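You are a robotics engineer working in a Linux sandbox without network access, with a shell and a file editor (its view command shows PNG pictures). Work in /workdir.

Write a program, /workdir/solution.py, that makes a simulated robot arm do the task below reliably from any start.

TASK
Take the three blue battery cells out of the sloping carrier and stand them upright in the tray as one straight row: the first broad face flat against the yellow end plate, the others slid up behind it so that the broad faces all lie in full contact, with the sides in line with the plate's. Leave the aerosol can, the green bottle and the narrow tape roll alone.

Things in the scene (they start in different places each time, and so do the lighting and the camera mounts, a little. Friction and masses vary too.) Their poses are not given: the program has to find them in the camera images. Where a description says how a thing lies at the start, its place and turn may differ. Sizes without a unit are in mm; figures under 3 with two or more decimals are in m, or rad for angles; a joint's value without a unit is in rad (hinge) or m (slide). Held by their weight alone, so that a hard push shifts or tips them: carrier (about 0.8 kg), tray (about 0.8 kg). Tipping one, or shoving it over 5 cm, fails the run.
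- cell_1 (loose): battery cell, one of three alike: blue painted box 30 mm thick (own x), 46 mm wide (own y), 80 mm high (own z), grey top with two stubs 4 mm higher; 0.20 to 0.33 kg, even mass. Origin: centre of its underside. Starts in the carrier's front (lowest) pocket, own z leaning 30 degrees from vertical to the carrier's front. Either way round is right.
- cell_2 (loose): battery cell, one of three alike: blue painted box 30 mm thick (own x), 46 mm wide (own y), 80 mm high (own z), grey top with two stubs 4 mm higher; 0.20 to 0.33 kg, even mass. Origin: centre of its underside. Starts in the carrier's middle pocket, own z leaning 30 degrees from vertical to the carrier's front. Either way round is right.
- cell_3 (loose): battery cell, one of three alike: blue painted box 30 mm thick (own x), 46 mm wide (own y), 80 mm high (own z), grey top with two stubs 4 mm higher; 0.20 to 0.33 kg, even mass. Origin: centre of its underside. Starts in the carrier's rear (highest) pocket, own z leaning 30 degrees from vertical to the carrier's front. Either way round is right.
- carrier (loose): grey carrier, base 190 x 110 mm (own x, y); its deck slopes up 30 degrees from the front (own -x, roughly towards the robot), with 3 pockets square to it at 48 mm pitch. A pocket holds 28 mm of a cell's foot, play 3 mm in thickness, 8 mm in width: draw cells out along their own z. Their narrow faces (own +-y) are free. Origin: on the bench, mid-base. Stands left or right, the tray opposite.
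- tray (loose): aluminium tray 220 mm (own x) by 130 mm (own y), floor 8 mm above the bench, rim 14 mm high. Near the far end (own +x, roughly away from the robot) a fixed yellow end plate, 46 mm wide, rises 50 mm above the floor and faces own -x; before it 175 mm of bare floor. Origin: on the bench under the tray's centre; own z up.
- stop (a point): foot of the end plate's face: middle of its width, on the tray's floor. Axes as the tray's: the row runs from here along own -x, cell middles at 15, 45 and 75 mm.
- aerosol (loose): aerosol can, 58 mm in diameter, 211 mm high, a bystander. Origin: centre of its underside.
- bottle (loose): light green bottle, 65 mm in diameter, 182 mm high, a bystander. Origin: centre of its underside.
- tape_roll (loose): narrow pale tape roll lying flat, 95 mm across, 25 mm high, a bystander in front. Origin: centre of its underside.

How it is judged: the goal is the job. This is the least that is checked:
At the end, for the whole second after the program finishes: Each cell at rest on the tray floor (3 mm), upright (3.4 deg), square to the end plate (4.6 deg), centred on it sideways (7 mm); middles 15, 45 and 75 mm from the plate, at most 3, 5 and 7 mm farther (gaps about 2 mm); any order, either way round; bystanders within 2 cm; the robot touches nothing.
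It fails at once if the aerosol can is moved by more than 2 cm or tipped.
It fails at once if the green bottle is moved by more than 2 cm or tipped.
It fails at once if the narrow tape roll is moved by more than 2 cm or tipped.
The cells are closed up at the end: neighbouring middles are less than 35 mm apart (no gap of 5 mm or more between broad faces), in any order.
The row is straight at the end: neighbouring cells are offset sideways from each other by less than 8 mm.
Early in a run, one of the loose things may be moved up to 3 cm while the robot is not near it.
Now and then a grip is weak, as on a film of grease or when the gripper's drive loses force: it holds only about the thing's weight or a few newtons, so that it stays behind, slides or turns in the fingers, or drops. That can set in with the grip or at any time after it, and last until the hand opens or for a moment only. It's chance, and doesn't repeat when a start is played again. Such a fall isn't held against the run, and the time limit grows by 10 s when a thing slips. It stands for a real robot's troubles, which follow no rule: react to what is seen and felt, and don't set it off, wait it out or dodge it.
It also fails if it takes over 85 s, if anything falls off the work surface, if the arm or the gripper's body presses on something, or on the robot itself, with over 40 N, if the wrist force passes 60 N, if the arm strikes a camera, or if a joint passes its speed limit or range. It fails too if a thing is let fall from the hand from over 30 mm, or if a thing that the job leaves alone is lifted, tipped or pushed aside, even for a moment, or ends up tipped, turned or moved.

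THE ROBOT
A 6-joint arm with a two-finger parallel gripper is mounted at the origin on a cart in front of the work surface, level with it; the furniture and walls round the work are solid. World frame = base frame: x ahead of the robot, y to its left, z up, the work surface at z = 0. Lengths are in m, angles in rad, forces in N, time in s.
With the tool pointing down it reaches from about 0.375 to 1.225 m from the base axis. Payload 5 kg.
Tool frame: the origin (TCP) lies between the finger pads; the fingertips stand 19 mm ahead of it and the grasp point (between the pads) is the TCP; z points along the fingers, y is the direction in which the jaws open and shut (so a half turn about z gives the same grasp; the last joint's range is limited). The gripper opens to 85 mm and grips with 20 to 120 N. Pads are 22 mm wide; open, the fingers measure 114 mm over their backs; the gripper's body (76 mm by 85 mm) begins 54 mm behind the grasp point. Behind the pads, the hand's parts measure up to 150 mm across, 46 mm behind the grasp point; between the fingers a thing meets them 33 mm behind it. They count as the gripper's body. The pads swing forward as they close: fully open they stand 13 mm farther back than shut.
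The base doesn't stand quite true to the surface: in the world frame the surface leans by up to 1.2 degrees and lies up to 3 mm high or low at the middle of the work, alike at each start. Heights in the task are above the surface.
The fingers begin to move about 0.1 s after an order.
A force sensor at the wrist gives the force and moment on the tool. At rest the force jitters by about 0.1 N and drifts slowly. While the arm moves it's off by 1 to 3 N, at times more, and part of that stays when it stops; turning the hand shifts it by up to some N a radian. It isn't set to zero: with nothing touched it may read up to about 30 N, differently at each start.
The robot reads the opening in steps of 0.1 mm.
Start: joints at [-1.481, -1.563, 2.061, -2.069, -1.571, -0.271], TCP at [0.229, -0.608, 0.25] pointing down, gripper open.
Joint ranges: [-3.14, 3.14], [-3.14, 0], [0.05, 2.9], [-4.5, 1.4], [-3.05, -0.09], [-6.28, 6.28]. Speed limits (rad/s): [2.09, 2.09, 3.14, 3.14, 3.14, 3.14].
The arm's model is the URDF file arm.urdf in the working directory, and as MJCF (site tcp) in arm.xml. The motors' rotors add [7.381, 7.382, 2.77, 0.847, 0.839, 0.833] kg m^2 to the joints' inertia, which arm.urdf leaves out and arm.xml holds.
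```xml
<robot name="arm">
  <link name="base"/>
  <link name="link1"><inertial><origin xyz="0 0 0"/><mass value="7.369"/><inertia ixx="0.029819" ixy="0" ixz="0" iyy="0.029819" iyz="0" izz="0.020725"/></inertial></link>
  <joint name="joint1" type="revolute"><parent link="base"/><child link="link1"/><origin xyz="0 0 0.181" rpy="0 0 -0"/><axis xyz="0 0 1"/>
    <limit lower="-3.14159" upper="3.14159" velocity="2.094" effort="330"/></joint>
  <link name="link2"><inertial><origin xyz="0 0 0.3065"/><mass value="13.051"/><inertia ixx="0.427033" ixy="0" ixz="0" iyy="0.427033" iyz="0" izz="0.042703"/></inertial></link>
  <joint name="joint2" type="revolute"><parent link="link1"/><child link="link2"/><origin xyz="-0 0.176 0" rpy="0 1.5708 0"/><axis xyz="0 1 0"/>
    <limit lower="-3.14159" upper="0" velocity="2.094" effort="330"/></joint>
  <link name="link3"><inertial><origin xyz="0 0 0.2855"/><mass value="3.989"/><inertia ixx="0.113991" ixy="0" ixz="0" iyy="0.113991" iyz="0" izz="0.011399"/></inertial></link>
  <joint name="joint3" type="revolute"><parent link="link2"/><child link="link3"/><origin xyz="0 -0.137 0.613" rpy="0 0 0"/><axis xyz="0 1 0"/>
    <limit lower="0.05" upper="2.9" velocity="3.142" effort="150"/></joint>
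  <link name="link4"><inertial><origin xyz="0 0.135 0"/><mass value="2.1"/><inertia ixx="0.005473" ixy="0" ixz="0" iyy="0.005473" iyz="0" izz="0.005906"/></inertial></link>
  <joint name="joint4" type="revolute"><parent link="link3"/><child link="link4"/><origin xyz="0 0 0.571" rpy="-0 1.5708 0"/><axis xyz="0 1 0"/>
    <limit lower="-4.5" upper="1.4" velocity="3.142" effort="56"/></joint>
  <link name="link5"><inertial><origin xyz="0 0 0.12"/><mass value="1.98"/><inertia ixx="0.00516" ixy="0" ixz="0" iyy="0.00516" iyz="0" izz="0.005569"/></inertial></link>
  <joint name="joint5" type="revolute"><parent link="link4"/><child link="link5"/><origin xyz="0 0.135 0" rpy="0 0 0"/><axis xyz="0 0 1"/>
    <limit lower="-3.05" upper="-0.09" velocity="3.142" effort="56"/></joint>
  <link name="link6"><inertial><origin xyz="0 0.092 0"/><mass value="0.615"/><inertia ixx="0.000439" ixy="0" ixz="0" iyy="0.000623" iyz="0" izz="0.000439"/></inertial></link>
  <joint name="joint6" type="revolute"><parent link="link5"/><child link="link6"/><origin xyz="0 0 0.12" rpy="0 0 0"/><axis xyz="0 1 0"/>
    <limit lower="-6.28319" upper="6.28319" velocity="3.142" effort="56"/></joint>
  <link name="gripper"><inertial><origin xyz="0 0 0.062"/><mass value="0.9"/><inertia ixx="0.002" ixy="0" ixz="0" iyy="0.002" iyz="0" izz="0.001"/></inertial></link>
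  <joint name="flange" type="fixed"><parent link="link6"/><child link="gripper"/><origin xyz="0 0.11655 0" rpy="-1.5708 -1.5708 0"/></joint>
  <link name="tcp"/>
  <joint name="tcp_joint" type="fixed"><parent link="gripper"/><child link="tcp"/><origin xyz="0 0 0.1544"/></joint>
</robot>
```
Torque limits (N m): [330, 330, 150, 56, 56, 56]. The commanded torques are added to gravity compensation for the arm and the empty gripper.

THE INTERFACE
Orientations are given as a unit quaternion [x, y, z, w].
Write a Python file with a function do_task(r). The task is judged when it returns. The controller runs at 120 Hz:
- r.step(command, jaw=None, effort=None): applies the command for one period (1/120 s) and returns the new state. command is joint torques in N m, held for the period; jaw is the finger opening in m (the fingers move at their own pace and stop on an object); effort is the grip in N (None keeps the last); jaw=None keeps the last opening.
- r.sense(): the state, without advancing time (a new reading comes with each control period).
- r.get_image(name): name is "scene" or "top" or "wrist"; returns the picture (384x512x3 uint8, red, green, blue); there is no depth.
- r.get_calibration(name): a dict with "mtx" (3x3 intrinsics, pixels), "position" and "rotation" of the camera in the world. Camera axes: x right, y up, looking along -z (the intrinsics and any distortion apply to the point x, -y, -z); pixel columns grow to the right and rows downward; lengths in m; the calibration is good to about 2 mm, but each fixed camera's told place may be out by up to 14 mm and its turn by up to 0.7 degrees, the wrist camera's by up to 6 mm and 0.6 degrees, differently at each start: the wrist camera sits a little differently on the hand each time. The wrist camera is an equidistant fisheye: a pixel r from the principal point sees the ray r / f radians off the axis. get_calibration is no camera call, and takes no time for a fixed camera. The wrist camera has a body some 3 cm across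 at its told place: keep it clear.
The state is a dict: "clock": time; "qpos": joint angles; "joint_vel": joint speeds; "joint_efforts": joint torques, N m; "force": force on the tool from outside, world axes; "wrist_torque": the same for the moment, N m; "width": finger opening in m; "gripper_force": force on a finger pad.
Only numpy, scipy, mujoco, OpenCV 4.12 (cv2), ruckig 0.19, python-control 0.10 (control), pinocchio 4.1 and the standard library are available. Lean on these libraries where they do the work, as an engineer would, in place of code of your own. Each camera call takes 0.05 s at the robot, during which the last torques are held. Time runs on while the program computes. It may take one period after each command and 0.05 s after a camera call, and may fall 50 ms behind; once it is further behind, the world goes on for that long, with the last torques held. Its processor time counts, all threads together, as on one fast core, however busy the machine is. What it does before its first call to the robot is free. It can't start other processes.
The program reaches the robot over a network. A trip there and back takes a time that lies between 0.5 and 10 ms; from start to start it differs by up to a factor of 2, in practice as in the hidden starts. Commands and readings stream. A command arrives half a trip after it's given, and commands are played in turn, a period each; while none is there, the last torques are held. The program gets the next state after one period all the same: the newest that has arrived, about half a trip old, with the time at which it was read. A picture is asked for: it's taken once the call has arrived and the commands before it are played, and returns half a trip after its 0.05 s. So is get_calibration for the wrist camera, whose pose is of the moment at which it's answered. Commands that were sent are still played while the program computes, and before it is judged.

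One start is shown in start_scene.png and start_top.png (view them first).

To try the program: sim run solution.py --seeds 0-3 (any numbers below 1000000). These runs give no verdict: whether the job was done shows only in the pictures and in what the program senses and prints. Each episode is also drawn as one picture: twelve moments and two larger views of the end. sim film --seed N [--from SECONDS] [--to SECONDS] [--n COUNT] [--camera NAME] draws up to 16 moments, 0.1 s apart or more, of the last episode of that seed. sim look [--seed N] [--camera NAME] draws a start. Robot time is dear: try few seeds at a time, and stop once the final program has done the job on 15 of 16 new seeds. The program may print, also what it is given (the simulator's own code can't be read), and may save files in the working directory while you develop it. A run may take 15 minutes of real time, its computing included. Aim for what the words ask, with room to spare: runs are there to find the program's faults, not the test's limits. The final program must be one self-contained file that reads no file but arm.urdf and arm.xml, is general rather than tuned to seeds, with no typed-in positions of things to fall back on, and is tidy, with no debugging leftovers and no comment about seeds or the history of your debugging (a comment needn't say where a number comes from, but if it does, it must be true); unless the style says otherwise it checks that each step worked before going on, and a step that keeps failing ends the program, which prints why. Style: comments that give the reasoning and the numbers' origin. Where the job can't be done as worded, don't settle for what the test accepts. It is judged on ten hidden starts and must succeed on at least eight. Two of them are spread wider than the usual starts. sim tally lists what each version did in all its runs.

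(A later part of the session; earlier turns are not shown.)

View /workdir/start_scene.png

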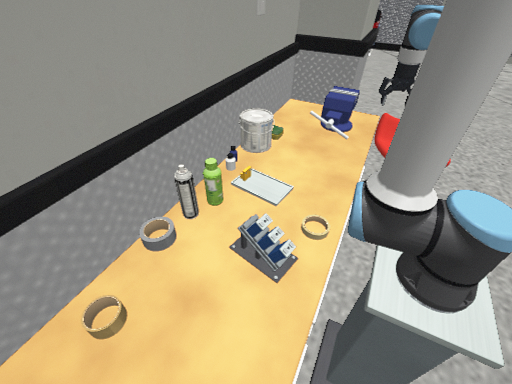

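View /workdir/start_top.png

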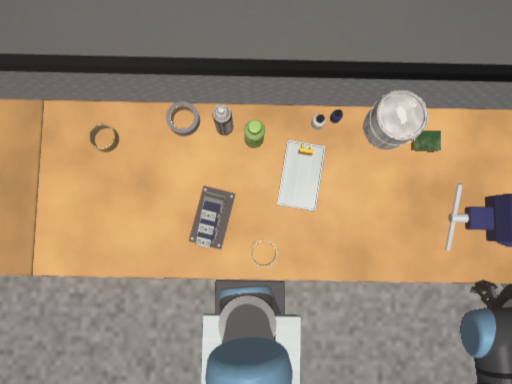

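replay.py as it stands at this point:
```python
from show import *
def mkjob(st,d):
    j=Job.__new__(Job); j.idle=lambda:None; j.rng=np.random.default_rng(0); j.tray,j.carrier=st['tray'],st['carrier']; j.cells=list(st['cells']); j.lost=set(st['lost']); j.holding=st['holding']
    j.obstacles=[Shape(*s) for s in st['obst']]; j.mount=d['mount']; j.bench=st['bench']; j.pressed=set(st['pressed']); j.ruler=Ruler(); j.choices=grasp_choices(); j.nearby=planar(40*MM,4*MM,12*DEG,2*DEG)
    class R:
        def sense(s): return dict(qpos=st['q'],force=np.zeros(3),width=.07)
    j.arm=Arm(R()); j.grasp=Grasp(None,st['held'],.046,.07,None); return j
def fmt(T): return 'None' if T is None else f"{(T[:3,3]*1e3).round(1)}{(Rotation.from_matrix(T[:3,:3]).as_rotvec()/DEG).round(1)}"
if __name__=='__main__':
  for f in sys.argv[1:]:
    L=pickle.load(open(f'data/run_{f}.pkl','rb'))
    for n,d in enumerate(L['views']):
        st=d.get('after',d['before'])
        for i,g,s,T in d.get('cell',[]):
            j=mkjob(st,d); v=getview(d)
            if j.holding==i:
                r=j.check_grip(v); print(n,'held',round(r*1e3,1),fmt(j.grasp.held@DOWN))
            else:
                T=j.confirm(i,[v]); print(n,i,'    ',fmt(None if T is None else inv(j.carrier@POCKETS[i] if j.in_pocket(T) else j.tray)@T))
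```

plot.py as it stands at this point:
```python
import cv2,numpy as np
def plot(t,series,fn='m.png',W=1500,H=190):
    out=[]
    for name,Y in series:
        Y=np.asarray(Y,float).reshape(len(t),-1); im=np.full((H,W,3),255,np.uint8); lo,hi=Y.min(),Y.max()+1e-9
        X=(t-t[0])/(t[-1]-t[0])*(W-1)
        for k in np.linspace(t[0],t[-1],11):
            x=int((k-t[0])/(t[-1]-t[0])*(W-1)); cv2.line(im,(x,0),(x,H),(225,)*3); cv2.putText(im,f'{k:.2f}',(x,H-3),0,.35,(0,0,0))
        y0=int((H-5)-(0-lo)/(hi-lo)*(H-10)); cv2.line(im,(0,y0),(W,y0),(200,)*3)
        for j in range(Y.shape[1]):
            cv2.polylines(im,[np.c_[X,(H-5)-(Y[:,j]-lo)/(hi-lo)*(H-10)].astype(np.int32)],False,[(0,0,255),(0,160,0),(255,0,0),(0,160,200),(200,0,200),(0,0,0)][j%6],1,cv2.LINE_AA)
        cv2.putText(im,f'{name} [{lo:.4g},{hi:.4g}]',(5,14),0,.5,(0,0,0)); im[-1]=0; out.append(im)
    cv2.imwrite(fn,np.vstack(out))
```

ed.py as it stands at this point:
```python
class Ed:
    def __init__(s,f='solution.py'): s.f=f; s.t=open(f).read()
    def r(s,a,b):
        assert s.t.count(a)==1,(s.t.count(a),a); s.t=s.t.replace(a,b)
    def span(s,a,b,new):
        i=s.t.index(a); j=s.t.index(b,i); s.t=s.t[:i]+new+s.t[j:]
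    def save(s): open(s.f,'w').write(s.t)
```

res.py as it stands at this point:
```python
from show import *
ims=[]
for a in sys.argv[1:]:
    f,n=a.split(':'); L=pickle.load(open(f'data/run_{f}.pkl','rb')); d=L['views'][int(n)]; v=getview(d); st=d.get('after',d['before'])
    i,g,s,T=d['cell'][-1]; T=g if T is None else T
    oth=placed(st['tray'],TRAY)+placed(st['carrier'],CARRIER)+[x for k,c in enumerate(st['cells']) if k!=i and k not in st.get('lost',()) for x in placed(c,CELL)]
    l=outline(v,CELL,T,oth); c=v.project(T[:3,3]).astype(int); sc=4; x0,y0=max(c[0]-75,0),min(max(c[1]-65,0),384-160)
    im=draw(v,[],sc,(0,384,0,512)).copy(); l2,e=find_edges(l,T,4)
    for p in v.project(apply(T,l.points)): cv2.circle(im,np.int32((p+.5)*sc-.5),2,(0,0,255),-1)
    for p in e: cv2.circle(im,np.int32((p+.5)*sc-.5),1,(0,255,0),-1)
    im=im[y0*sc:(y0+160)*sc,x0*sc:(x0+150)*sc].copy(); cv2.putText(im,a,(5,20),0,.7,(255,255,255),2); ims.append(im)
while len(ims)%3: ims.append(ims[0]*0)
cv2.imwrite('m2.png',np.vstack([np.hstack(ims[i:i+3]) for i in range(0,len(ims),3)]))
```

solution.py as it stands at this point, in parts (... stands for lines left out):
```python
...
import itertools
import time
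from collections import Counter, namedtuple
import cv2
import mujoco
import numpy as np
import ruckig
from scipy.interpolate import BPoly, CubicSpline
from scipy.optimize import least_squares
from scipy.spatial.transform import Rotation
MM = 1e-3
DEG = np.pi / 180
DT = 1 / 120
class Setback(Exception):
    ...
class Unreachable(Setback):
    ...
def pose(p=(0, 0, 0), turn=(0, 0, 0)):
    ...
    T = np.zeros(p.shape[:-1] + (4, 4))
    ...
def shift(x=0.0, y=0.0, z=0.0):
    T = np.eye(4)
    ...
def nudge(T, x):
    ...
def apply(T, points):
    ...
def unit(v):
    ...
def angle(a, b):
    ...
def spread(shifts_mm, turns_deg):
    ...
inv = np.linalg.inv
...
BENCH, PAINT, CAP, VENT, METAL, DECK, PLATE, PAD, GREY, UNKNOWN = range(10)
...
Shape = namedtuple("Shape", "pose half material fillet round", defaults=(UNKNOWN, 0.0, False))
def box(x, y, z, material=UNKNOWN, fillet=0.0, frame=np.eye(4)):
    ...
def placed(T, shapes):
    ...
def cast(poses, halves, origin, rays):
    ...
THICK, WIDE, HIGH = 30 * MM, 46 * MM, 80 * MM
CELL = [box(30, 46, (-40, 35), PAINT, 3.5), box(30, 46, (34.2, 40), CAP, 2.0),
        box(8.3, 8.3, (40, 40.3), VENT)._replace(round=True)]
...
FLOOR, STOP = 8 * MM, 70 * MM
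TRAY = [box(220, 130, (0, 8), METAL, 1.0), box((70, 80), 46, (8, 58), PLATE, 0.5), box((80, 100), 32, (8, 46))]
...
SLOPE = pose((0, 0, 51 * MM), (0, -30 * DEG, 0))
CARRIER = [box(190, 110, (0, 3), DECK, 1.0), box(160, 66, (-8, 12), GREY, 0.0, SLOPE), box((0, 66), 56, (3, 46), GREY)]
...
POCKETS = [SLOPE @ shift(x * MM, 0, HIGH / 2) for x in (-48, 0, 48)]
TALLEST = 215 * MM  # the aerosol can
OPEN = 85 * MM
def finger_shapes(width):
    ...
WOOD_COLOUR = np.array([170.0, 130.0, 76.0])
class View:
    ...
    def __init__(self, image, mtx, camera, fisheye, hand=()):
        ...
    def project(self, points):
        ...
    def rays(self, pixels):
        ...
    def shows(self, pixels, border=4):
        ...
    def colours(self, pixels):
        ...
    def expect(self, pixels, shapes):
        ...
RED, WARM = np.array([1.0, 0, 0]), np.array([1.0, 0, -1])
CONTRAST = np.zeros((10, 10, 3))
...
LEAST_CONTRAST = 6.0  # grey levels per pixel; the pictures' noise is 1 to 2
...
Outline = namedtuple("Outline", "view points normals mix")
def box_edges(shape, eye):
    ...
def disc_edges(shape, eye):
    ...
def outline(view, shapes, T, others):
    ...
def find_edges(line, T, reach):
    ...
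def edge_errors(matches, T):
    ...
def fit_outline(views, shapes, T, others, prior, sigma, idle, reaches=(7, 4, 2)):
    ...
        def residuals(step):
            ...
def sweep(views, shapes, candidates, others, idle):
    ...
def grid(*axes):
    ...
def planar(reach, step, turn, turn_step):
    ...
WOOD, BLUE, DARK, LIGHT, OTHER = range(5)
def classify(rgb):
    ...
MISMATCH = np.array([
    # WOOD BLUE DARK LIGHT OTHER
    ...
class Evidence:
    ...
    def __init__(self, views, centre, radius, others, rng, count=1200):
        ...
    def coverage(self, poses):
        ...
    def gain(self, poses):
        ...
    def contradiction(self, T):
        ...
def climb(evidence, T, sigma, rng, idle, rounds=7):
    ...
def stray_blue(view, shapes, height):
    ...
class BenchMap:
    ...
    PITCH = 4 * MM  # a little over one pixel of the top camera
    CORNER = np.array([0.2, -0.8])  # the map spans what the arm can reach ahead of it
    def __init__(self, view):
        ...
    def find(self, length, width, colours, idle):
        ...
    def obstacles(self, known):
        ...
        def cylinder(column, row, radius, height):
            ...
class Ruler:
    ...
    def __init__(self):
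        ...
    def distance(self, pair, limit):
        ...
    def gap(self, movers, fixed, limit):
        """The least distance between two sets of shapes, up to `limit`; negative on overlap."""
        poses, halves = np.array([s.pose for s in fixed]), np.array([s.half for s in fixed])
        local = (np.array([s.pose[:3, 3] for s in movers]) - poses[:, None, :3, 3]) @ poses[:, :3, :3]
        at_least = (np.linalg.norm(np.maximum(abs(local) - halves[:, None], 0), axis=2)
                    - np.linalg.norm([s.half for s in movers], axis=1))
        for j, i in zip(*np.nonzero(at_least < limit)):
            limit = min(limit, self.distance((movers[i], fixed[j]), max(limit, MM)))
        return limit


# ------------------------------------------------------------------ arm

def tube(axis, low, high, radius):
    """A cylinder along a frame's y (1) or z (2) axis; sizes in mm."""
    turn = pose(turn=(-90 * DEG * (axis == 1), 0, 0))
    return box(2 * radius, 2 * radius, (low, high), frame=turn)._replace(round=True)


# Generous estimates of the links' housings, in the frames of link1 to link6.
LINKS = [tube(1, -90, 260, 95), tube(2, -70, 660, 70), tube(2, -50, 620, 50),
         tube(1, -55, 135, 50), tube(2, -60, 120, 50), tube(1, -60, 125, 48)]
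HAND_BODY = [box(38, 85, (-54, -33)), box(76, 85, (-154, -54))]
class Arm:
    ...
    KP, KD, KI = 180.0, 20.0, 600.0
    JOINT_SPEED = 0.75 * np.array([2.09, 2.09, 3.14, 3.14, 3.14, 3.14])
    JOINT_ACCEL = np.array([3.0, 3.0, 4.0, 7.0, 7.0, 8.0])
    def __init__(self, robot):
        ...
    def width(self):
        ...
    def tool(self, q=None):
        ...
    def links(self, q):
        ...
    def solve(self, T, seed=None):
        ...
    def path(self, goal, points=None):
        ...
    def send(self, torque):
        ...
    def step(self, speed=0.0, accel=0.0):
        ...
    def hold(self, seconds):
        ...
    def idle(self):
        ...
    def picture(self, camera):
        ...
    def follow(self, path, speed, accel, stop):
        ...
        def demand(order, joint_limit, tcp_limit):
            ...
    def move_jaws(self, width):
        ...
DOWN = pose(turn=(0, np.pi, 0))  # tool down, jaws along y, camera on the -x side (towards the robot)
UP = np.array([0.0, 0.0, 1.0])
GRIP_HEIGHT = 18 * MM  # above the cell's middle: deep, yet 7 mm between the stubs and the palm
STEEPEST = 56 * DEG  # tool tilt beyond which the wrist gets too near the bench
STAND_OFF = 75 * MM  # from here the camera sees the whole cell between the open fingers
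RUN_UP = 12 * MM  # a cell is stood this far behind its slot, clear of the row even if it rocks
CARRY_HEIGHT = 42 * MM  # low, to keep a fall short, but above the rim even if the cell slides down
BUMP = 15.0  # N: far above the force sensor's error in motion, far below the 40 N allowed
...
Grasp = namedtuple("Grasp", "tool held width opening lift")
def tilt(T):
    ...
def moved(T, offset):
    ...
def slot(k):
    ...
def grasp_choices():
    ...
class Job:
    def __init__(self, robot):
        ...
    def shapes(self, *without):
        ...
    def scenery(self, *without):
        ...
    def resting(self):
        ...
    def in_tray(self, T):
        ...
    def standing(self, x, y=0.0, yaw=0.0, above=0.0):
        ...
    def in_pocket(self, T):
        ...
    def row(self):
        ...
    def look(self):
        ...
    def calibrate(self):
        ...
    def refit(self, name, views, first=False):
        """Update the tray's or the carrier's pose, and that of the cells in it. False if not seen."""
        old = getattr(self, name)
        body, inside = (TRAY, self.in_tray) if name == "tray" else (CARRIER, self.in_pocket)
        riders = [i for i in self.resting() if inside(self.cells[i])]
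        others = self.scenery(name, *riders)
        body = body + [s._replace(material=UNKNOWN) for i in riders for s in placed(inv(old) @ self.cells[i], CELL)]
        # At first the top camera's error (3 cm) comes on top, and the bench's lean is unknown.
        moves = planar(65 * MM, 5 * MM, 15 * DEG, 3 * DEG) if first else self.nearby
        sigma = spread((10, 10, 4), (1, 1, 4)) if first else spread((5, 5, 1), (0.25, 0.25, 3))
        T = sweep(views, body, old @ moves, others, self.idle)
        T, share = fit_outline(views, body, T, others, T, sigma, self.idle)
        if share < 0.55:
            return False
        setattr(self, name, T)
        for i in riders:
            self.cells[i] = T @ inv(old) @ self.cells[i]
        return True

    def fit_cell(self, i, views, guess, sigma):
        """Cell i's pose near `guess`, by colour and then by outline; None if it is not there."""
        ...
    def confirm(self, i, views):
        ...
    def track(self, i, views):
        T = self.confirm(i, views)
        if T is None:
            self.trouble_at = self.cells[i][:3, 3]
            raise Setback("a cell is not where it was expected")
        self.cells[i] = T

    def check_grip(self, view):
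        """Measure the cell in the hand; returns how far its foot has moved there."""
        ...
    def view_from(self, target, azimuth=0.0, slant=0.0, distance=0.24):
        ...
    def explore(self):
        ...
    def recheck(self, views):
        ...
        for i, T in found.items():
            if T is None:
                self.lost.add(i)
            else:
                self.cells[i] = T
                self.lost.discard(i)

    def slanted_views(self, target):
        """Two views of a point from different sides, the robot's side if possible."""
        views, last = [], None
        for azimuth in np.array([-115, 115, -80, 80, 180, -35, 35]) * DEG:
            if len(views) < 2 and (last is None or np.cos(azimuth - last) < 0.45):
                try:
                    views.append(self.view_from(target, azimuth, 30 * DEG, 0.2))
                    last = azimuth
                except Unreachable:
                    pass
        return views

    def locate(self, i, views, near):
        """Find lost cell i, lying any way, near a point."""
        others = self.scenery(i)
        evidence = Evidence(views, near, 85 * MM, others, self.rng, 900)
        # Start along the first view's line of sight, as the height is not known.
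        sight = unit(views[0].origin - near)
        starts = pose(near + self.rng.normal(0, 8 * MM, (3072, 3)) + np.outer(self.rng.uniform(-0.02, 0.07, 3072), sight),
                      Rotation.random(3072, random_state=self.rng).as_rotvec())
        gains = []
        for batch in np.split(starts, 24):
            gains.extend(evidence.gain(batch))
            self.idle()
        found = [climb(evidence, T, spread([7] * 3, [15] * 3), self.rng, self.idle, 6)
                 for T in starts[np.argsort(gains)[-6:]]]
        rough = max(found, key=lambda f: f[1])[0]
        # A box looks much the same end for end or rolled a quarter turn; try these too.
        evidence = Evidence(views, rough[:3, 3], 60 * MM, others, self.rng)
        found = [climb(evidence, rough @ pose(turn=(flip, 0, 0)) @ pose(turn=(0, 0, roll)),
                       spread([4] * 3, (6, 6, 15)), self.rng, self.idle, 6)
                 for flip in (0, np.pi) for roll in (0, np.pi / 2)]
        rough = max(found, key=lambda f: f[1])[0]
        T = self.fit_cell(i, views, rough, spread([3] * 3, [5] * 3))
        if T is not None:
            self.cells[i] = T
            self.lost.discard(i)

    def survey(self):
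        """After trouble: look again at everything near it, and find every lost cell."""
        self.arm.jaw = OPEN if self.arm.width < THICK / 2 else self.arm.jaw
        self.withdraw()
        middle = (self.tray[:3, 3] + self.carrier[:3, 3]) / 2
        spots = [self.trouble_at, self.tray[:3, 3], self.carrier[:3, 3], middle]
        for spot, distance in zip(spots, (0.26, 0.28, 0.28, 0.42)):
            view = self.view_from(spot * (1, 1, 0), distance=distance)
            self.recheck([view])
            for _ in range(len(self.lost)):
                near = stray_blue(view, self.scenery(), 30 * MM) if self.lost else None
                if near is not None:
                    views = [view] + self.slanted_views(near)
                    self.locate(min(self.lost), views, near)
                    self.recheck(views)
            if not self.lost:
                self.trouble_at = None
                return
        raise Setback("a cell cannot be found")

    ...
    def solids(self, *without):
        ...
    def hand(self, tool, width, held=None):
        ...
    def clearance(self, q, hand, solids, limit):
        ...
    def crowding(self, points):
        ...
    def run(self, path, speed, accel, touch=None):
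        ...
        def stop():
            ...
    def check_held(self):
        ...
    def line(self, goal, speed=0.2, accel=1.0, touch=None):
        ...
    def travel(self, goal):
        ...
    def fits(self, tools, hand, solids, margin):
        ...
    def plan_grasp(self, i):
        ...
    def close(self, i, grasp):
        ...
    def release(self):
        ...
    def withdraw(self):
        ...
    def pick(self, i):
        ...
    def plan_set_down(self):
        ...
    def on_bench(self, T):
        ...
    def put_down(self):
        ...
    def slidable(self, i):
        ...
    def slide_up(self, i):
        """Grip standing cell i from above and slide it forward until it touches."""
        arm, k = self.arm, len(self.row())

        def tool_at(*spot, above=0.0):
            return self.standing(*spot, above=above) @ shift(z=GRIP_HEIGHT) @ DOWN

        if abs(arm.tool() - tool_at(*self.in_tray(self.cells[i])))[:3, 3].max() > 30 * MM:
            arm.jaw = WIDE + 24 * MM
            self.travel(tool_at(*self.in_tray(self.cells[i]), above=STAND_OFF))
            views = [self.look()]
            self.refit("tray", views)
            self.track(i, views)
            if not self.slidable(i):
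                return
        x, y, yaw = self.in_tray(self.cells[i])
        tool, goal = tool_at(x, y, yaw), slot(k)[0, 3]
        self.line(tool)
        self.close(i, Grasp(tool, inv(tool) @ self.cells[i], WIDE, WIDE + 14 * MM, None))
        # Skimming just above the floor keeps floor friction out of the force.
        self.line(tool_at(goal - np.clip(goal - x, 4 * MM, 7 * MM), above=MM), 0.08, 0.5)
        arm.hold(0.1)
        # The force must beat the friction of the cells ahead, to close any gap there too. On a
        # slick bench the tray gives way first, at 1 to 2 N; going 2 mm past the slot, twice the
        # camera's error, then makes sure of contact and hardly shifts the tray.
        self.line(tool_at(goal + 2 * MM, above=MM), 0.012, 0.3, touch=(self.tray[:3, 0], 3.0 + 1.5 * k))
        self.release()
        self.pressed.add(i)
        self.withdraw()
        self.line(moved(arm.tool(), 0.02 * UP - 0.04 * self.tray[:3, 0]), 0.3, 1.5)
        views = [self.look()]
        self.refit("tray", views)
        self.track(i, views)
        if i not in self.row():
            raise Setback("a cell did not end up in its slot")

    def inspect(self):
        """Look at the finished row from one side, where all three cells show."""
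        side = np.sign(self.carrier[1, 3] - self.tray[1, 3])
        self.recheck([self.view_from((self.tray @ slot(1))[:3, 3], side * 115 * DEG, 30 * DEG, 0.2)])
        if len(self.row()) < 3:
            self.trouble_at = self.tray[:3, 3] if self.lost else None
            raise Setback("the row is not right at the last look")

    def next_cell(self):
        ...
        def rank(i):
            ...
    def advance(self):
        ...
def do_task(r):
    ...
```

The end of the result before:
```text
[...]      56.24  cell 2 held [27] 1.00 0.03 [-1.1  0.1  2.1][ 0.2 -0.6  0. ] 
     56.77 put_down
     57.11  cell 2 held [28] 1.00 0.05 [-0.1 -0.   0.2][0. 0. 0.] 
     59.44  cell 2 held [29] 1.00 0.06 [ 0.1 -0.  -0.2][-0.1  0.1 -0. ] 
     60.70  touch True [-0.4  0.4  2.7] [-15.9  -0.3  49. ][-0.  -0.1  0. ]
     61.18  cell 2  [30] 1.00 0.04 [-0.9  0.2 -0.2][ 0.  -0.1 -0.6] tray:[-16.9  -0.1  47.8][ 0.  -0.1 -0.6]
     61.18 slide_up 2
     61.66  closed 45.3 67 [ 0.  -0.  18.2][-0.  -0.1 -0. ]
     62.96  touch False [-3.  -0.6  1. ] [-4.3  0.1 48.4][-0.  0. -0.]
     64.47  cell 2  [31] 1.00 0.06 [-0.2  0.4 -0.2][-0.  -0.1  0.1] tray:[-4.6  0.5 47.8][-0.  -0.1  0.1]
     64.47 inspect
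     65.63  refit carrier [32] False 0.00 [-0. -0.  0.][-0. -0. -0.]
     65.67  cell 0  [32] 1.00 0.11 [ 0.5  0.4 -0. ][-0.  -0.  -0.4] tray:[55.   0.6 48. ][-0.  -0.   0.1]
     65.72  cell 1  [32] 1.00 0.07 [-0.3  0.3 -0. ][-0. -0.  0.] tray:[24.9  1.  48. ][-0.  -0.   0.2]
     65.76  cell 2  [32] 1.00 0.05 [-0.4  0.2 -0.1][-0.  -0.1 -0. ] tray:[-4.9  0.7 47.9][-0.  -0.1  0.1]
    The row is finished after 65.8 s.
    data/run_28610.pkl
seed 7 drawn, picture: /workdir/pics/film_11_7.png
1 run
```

```bash
cd /workdir; cat > dbg.py <<'E'
from replay import *
from plot import plot
L=pickle.load(open('data/run_28610.pkl','rb'))
for n in (5,18):
    d=L['views'][n]; j=mkjob(d.get('after',d['before']),d); print(fmt(j.tray))
    for x in (.043,.013,-.045):
        tool=j.standing(x)@inv(j.grasp.held); q=j.arm.solve(tool); hand=j.hand(tool,.06)+j.arm.links(q)[2:]
        for extra,nm in ((hand,'hand'),(placed(moved(j.standing(x),.008*UP),CELL),'cell')):
            r=sorted((round(j.ruler.distance((a,b),.02)*1e3,1),ia,ib) for ia,a in enumerate(extra) for ib,b in enumerate(j.solids()))[:2]
            b=j.solids()[r[0][2]]; print(n,x,nm,r,len(j.obstacles),(inv(j.tray)@b.pose)[:3,3]*1e3,b.half*1e3)
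S=L['steps']; k=np.linalg.norm(S[:,7:10]-S[0,7:10],axis=1); print(S[k>22,0])
L=pickle.load(open('data/run_1066.pkl','rb'))['steps']
L=L[(L[:,0]>56)&(L[:,0]<63)]
plot(L[:,0],[('e',L[:,1:7]),('F',(L[:,7:10]-L[0,7:10]).clip(-8,8)),('w',L[:,10].clip(0,.047)),('gf',L[:,11]),('q',L[:,12:18]-L[0,12:18])])
E
python dbg.py
```

View /workdir/m.png

View /workdir/pics/film_11_7.png

```text
[590.1 109.   -1.7][ 0.  -0.2  9.5]
5 0.043 hand [(17.1, 1, 37), (17.3, 0, 37)] 36 [75.  0. 33.] [ 5. 23. 25.]
5 0.043 cell [(0.0, 0, 36), (12.0, 0, 37)] 36 [-0.  0.  4.] [110.  65.   4.]
5 0.013 hand [(20.0, 0, 0), (20.0, 0, 1)] 36 [200.   375.83  13.58] [51.88 51.88 12.5 ]
5 0.013 cell [(8.0, 0, 36), (14.7, 0, 60)] 36 [-0.  0.  4.] [110.  65.   4.]
5 -0.045 hand [(20.0, 0, 0), (20.0, 0, 1)] 36 [200.   375.83  13.58] [51.88 51.88 12.5 ]
5 -0.045 cell [(0.0, 0, 60), (8.0, 0, 36)] 36 [ 16.72   5.47 -98.81] [ 600. 1500.  100.]
[590.2 109.2  -1.4][ 0.1 -0.8  9.6]
18 0.043 hand [(6.7, 1, 50), (6.7, 1, 51)] 36 [54.55  0.2  45.58] [15.  23.  37.5]
18 0.043 cell [(-18.9, 0, 50), (-8.8, 0, 51)] 36 [54.55  0.2  45.58] [15.  23.  37.5]
18 0.013 hand [(14.3, 5, 51), (14.6, 7, 51)] 36 [54.41  0.25 85.18] [15.  23.   2.9]
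18 0.013 cell [(8.0, 0, 36), (11.1, 0, 50)] 36 [0. 0. 4.] [110.  65.   4.]
18 -0.045 hand [(20.0, 0, 0), (20.0, 0, 1)] 36 [200.63 375.28  11.19] [51.88 51.88 12.5 ]
18 -0.045 cell [(0.0, 0, 60), (8.0, 0, 36)] 36 [ 15.49   5.27 -99.31] [ 600. 1500.  100.]
[16.38 16.39 16.4  16.43 16.44 16.45 16.46 16.47 16.48 16.52 16.53 16.54 16.55 16.56 16.57 37.54 49.91 61.59]
```

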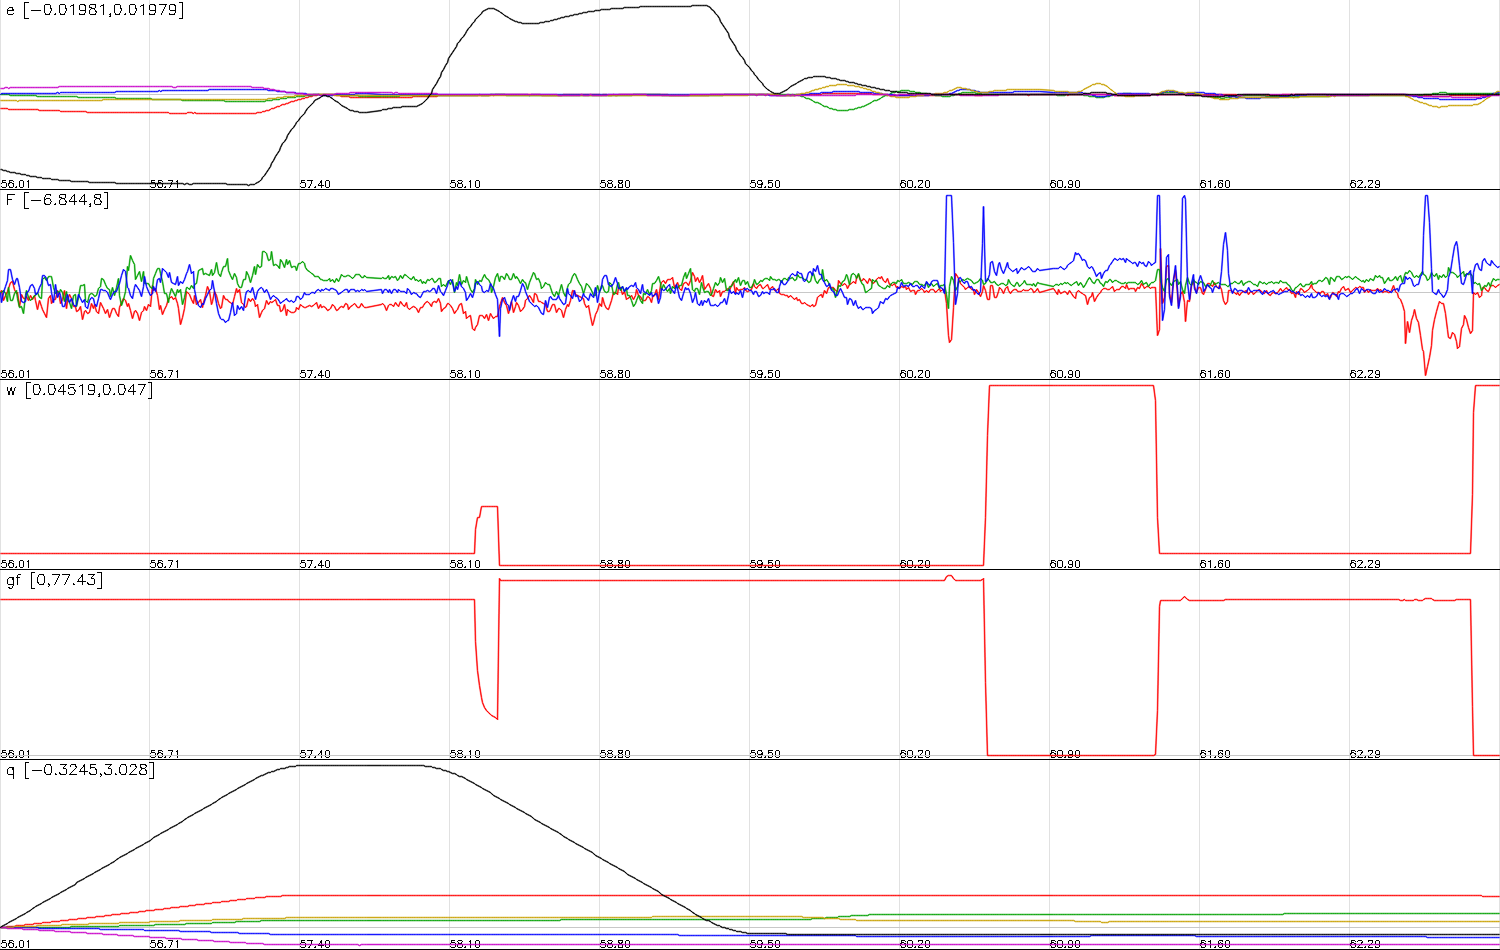

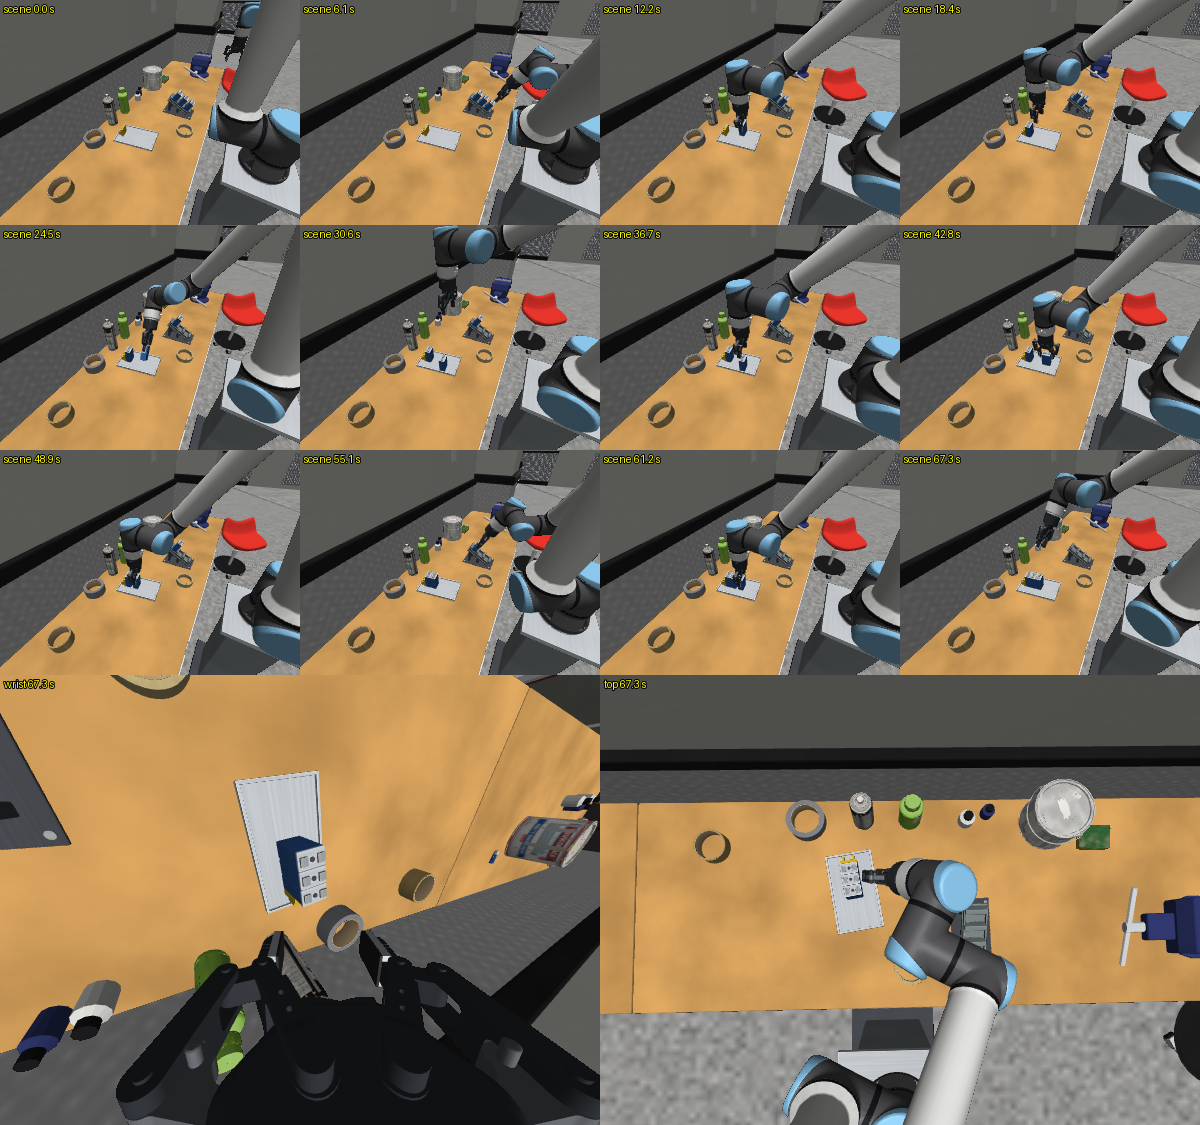

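```bash
cd /workdir; python - <<'E'
from ed import Ed
e=Ed()
e.span("        poses, halves = np.array([s.pose for s in fixed])","\n\n# ------------------------------------------------------------------ arm",'''        (a, a_half), (b, b_half) = ((np.array([s.pose for s in side]), np.array([s.half for s in side]))
                                    for side in (movers, fixed))
        # The boxes' separation along their face normals is a lower bound. It spares most
        # queries, and it overrules the false zero that MuJoCo can give for parallel faces.
        apart = b[None, :, :3, 3] - a[:, None, :3, 3]
        cosines = abs(a[:, None, :3, :3].swapaxes(2, 3) @ b[None, :, :3, :3])
        along_a = abs(apart @ a[:, :3, :3]) - a_half[:, None] - np.einsum("ijkl,jl->ijk", cosines, b_half)
        along_b = abs(np.einsum("ijk,jkl->ijl", apart, b[:, :3, :3])) - b_half - np.einsum("ijkl,ik->ijl", cosines, a_half)
        at_least = np.maximum(along_a.max(2), along_b.max(2))
        for i, j in zip(*np.nonzero(at_least < limit)):
            limit = min(limit, max(at_least[i, j], self.distance((movers[i], fixed[j]), max(limit, MM))))
        return limit
''')
e.span("    def slanted_views","    def locate",'''    def slanted_view(self, target, unlike=None, distance=0.22):
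        """A view from one side (the robot's, if possible), where even an upright cell shows blue.

        With `unlike`, the side is well away from that view's.
        """
        side = 1 if self.arm.tool()[1, 3] > target[1] else -1
        for azimuth in side * np.array([115, -115, 80, -80, 180, 35, -35]) * DEG:
            heading = np.array([np.cos(azimuth), np.sin(azimuth)])
            if unlike is None or angle(heading, (unlike.origin - target)[:2]) > 60 * DEG:
                try:
                    return self.view_from(target, azimuth, 28 * DEG, distance)
                except Unreachable:
                    pass
        return self.view_from(target, distance=distance + 0.06)

''')
e.r("""(0.26, 0.28, 0.28, 0.42)):
            view = self.view_from(spot * (1, 1, 0), distance=distance)""","""(0.27, 0.29, 0.29, 0.42)):
            view = self.slanted_view(spot * (1, 1, 0), distance=distance)""")
e.r("views = [view] + self.slanted_views(near)","views = [view, self.view_from(near), self.slanted_view(near, unlike=view)]")
e.span("        side = np.sign(self.carrier","        if len(self.row()) < 3","        self.recheck([self.slanted_view((self.tray @ slot(1))[:3, 3], distance=0.2)])\n")
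e.r("""            else:
                self.cells[i] = T
                self.lost.discard(i)

    def sl""","""            else:
                # From this far a cell is placed less well than it was from close by.
                change = inv(self.cells[i]) @ T
                if np.linalg.norm(change[:3, 3]) > 1.8 * MM or angle(change[:3, 0], np.eye(3)[0]) > 2 * DEG:
                    self.cells[i] = T
                self.lost.discard(i)

    def sl""")
e.span("        # Skimming just above","        arm.hold(0.1)","""        # Skimming 1 mm above the floor keeps its friction out of the force. On a long way
        # the cell goes higher, as the floor's slope is only known to half a degree.
        start = goal - np.clip(goal - x, 4 * MM, 7 * MM)
        if start - x > 15 * MM:
            self.line(tool_at(start - 5 * MM, above=4 * MM), 0.12, 0.8)
        self.line(tool_at(start, above=MM), 0.08, 0.5)
""")
e.save()
E
cat > t2.py <<'E'
from replay import *
import solution as S
for sf,sn in (((4,1),(1,.25)),((8,3),(2,.6)),((8,3),(4,1.5))):
  print(sf,sn)
  for f in (53118,60626,22464,1066,70814,28610):
    L=pickle.load(open(f'data/run_{f}.pkl','rb')); out=[]; prev=None
    for n,d in enumerate(L['views'][:24]):
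        if 'after' not in d or np.allclose(d['after']['tray'],d['before']['tray']): continue
        st=d['after']; j=mkjob(st,d); v=getview(d); T=st['tray']
        yaw=np.arctan2(T[1,0],T[0,0]); z,t=sf if prev is None else sn
        G=pose((T[0,3],T[1,3],0 if prev is None else prev[2,3]),(0,0,0) if prev is None else np.cross(UP,prev[:3,2]))@pose(turn=(0,0,yaw))
        prev,s=fit_outline([v],TRAY,G,j.scenery('tray'),G,spread((5,5,z),(t,t,3)),lambda:0)
        out.append(f"{prev[0,2]/DEG:5.2f},{prev[1,2]/DEG:5.2f},{prev[2,3]*1e3:4.1f}")
    print(' | '.join(out[:7]))
E
python t2.py
```

```text
(4, 1) (1, 0.25)
-0.29,-0.15, 0.6 | -0.40,-0.16,-0.9 | -0.53,-0.12,-1.2 | -0.58,-0.10,-1.8 | -0.66,-0.08,-1.6 | -0.69,-0.07,-1.8 | -0.73,-0.07,-1.7
-0.10, 0.19, 0.6 | -0.17, 0.22,-0.3 | -0.23, 0.23,-0.8 | -0.39, 0.26,-0.9 | -0.47, 0.28,-1.6 | -0.55, 0.29,-1.4 | -0.59, 0.32,-1.5
-0.08, 0.03,-2.2 | -0.16, 0.06,-3.2 | -0.33, 0.08,-2.8 | -0.39, 0.11,-3.4 | -0.48, 0.11,-3.2 | -0.51, 0.12,-3.5 | -0.55, 0.12,-3.3
 0.12,-0.09, 0.1 |  0.08,-0.02,-0.2 | -0.06, 0.06, 0.6 | -0.15, 0.11,-0.7 | -0.60, 0.32,-0.9 | -0.60, 0.30,-1.1 | -0.70, 0.31,-1.2
-0.01, 0.11,-1.3 | -0.16, 0.13,-1.7 | -0.33, 0.16,-1.7 | -0.40, 0.12,-1.4 | -0.44, 0.12,-1.3 | -0.61, 0.04,-0.6 | -0.71, 0.07,-1.8
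-0.08, 0.00,-0.5 | -0.16,-0.03,-1.7 | -0.35,-0.06,-1.4 | -0.44,-0.07,-0.8 | -0.47,-0.07,-1.1 | -0.50,-0.04,-1.1 | -0.60,-0.16,-0.9
(8, 3) (2, 0.6)
-0.41,-0.19, 0.6 | -0.77,-0.30,-1.5 | -1.07,-0.17,-1.4 | -1.10,-0.17,-1.5 | -1.15,-0.09,-1.3 | -1.18,-0.09,-1.4 | -1.20,-0.08,-1.3
-0.14, 0.31, 0.5 | -0.39, 0.43,-1.6 | -0.57, 0.37,-1.1 | -0.98, 0.40,-1.1 | -1.06, 0.42,-1.3 | -1.12, 0.43,-1.1 | -1.11, 0.46,-1.2
-0.14, 0.05,-2.2 | -0.37, 0.12,-3.7 | -0.91, 0.18,-2.9 | -0.99, 0.20,-3.1 | -1.26, 0.15,-2.7 | -1.28, 0.15,-2.9 | -1.24, 0.15,-2.8
 0.18,-0.13, 0.1 |  0.00, 0.15,-0.3 | -0.41, 0.34, 0.4 | -0.67, 0.46,-1.5 | -0.98, 0.23,-0.9 | -0.82, 0.18,-1.2 | -1.03, 0.19,-1.4
-0.02, 0.17,-1.3 | -0.93, 0.27,-1.5 | -1.15, 0.24,-1.8 | -1.16, 0.13,-1.5 | -1.15, 0.15,-1.6 | -1.28,-0.00,-0.6 | -1.32, 0.04,-1.7
-0.12, 0.00,-0.5 | -0.38,-0.22,-2.2 | -0.98,-0.26,-1.7 | -1.13,-0.23,-1.0 | -1.15,-0.21,-1.5 | -1.22,-0.11,-1.4 | -1.21,-0.28,-1.3
(8, 3) (4, 1.5)
-0.41,-0.19, 0.6 | -1.04,-0.47,-1.6 | -1.27,-0.14,-1.4 | -1.23,-0.14,-1.4 | -1.15, 0.13,-1.3 | -1.23, 0.13,-1.3 | -1.19, 0.11,-1.3
-0.14, 0.31, 0.5 | -0.61, 0.55,-1.7 | -0.80, 0.30,-1.2 | -1.23, 0.30,-1.2 | -1.26, 0.30,-1.2 | -1.22, 0.32,-1.1 | -1.13, 0.44,-1.3
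-0.14, 0.05,-2.2 | -0.70, 0.17,-3.5 | -1.24, 0.18,-3.0 | -1.27, 0.18,-2.9 | -1.42,-0.03,-2.8 | -1.40,-0.03,-2.8 | -1.23,-0.04,-2.9
 0.18,-0.13, 0.1 | -0.23, 0.46,-0.1 | -1.09, 0.73, 0.2 | -1.24, 0.67,-0.9 | -1.16,-0.06,-0.9 | -0.73, 0.08,-1.2 | -1.15, 0.13,-1.4
-0.02, 0.17,-1.3 | -1.39, 0.33,-1.4 | -1.32, 0.15,-1.9 | -1.15,-0.04,-1.3 | -1.13, 0.12,-1.6 | -1.24,-0.11,-0.3 | -1.29,-0.02,-1.9
-0.12, 0.00,-0.5 | -0.74,-0.63,-2.1 | -1.33,-0.28,-1.7 | -1.37,-0.11,-1.1 | -1.30,-0.11,-1.6 | -1.41, 0.07,-0.9 | -1.16,-0.35,-1.2
```

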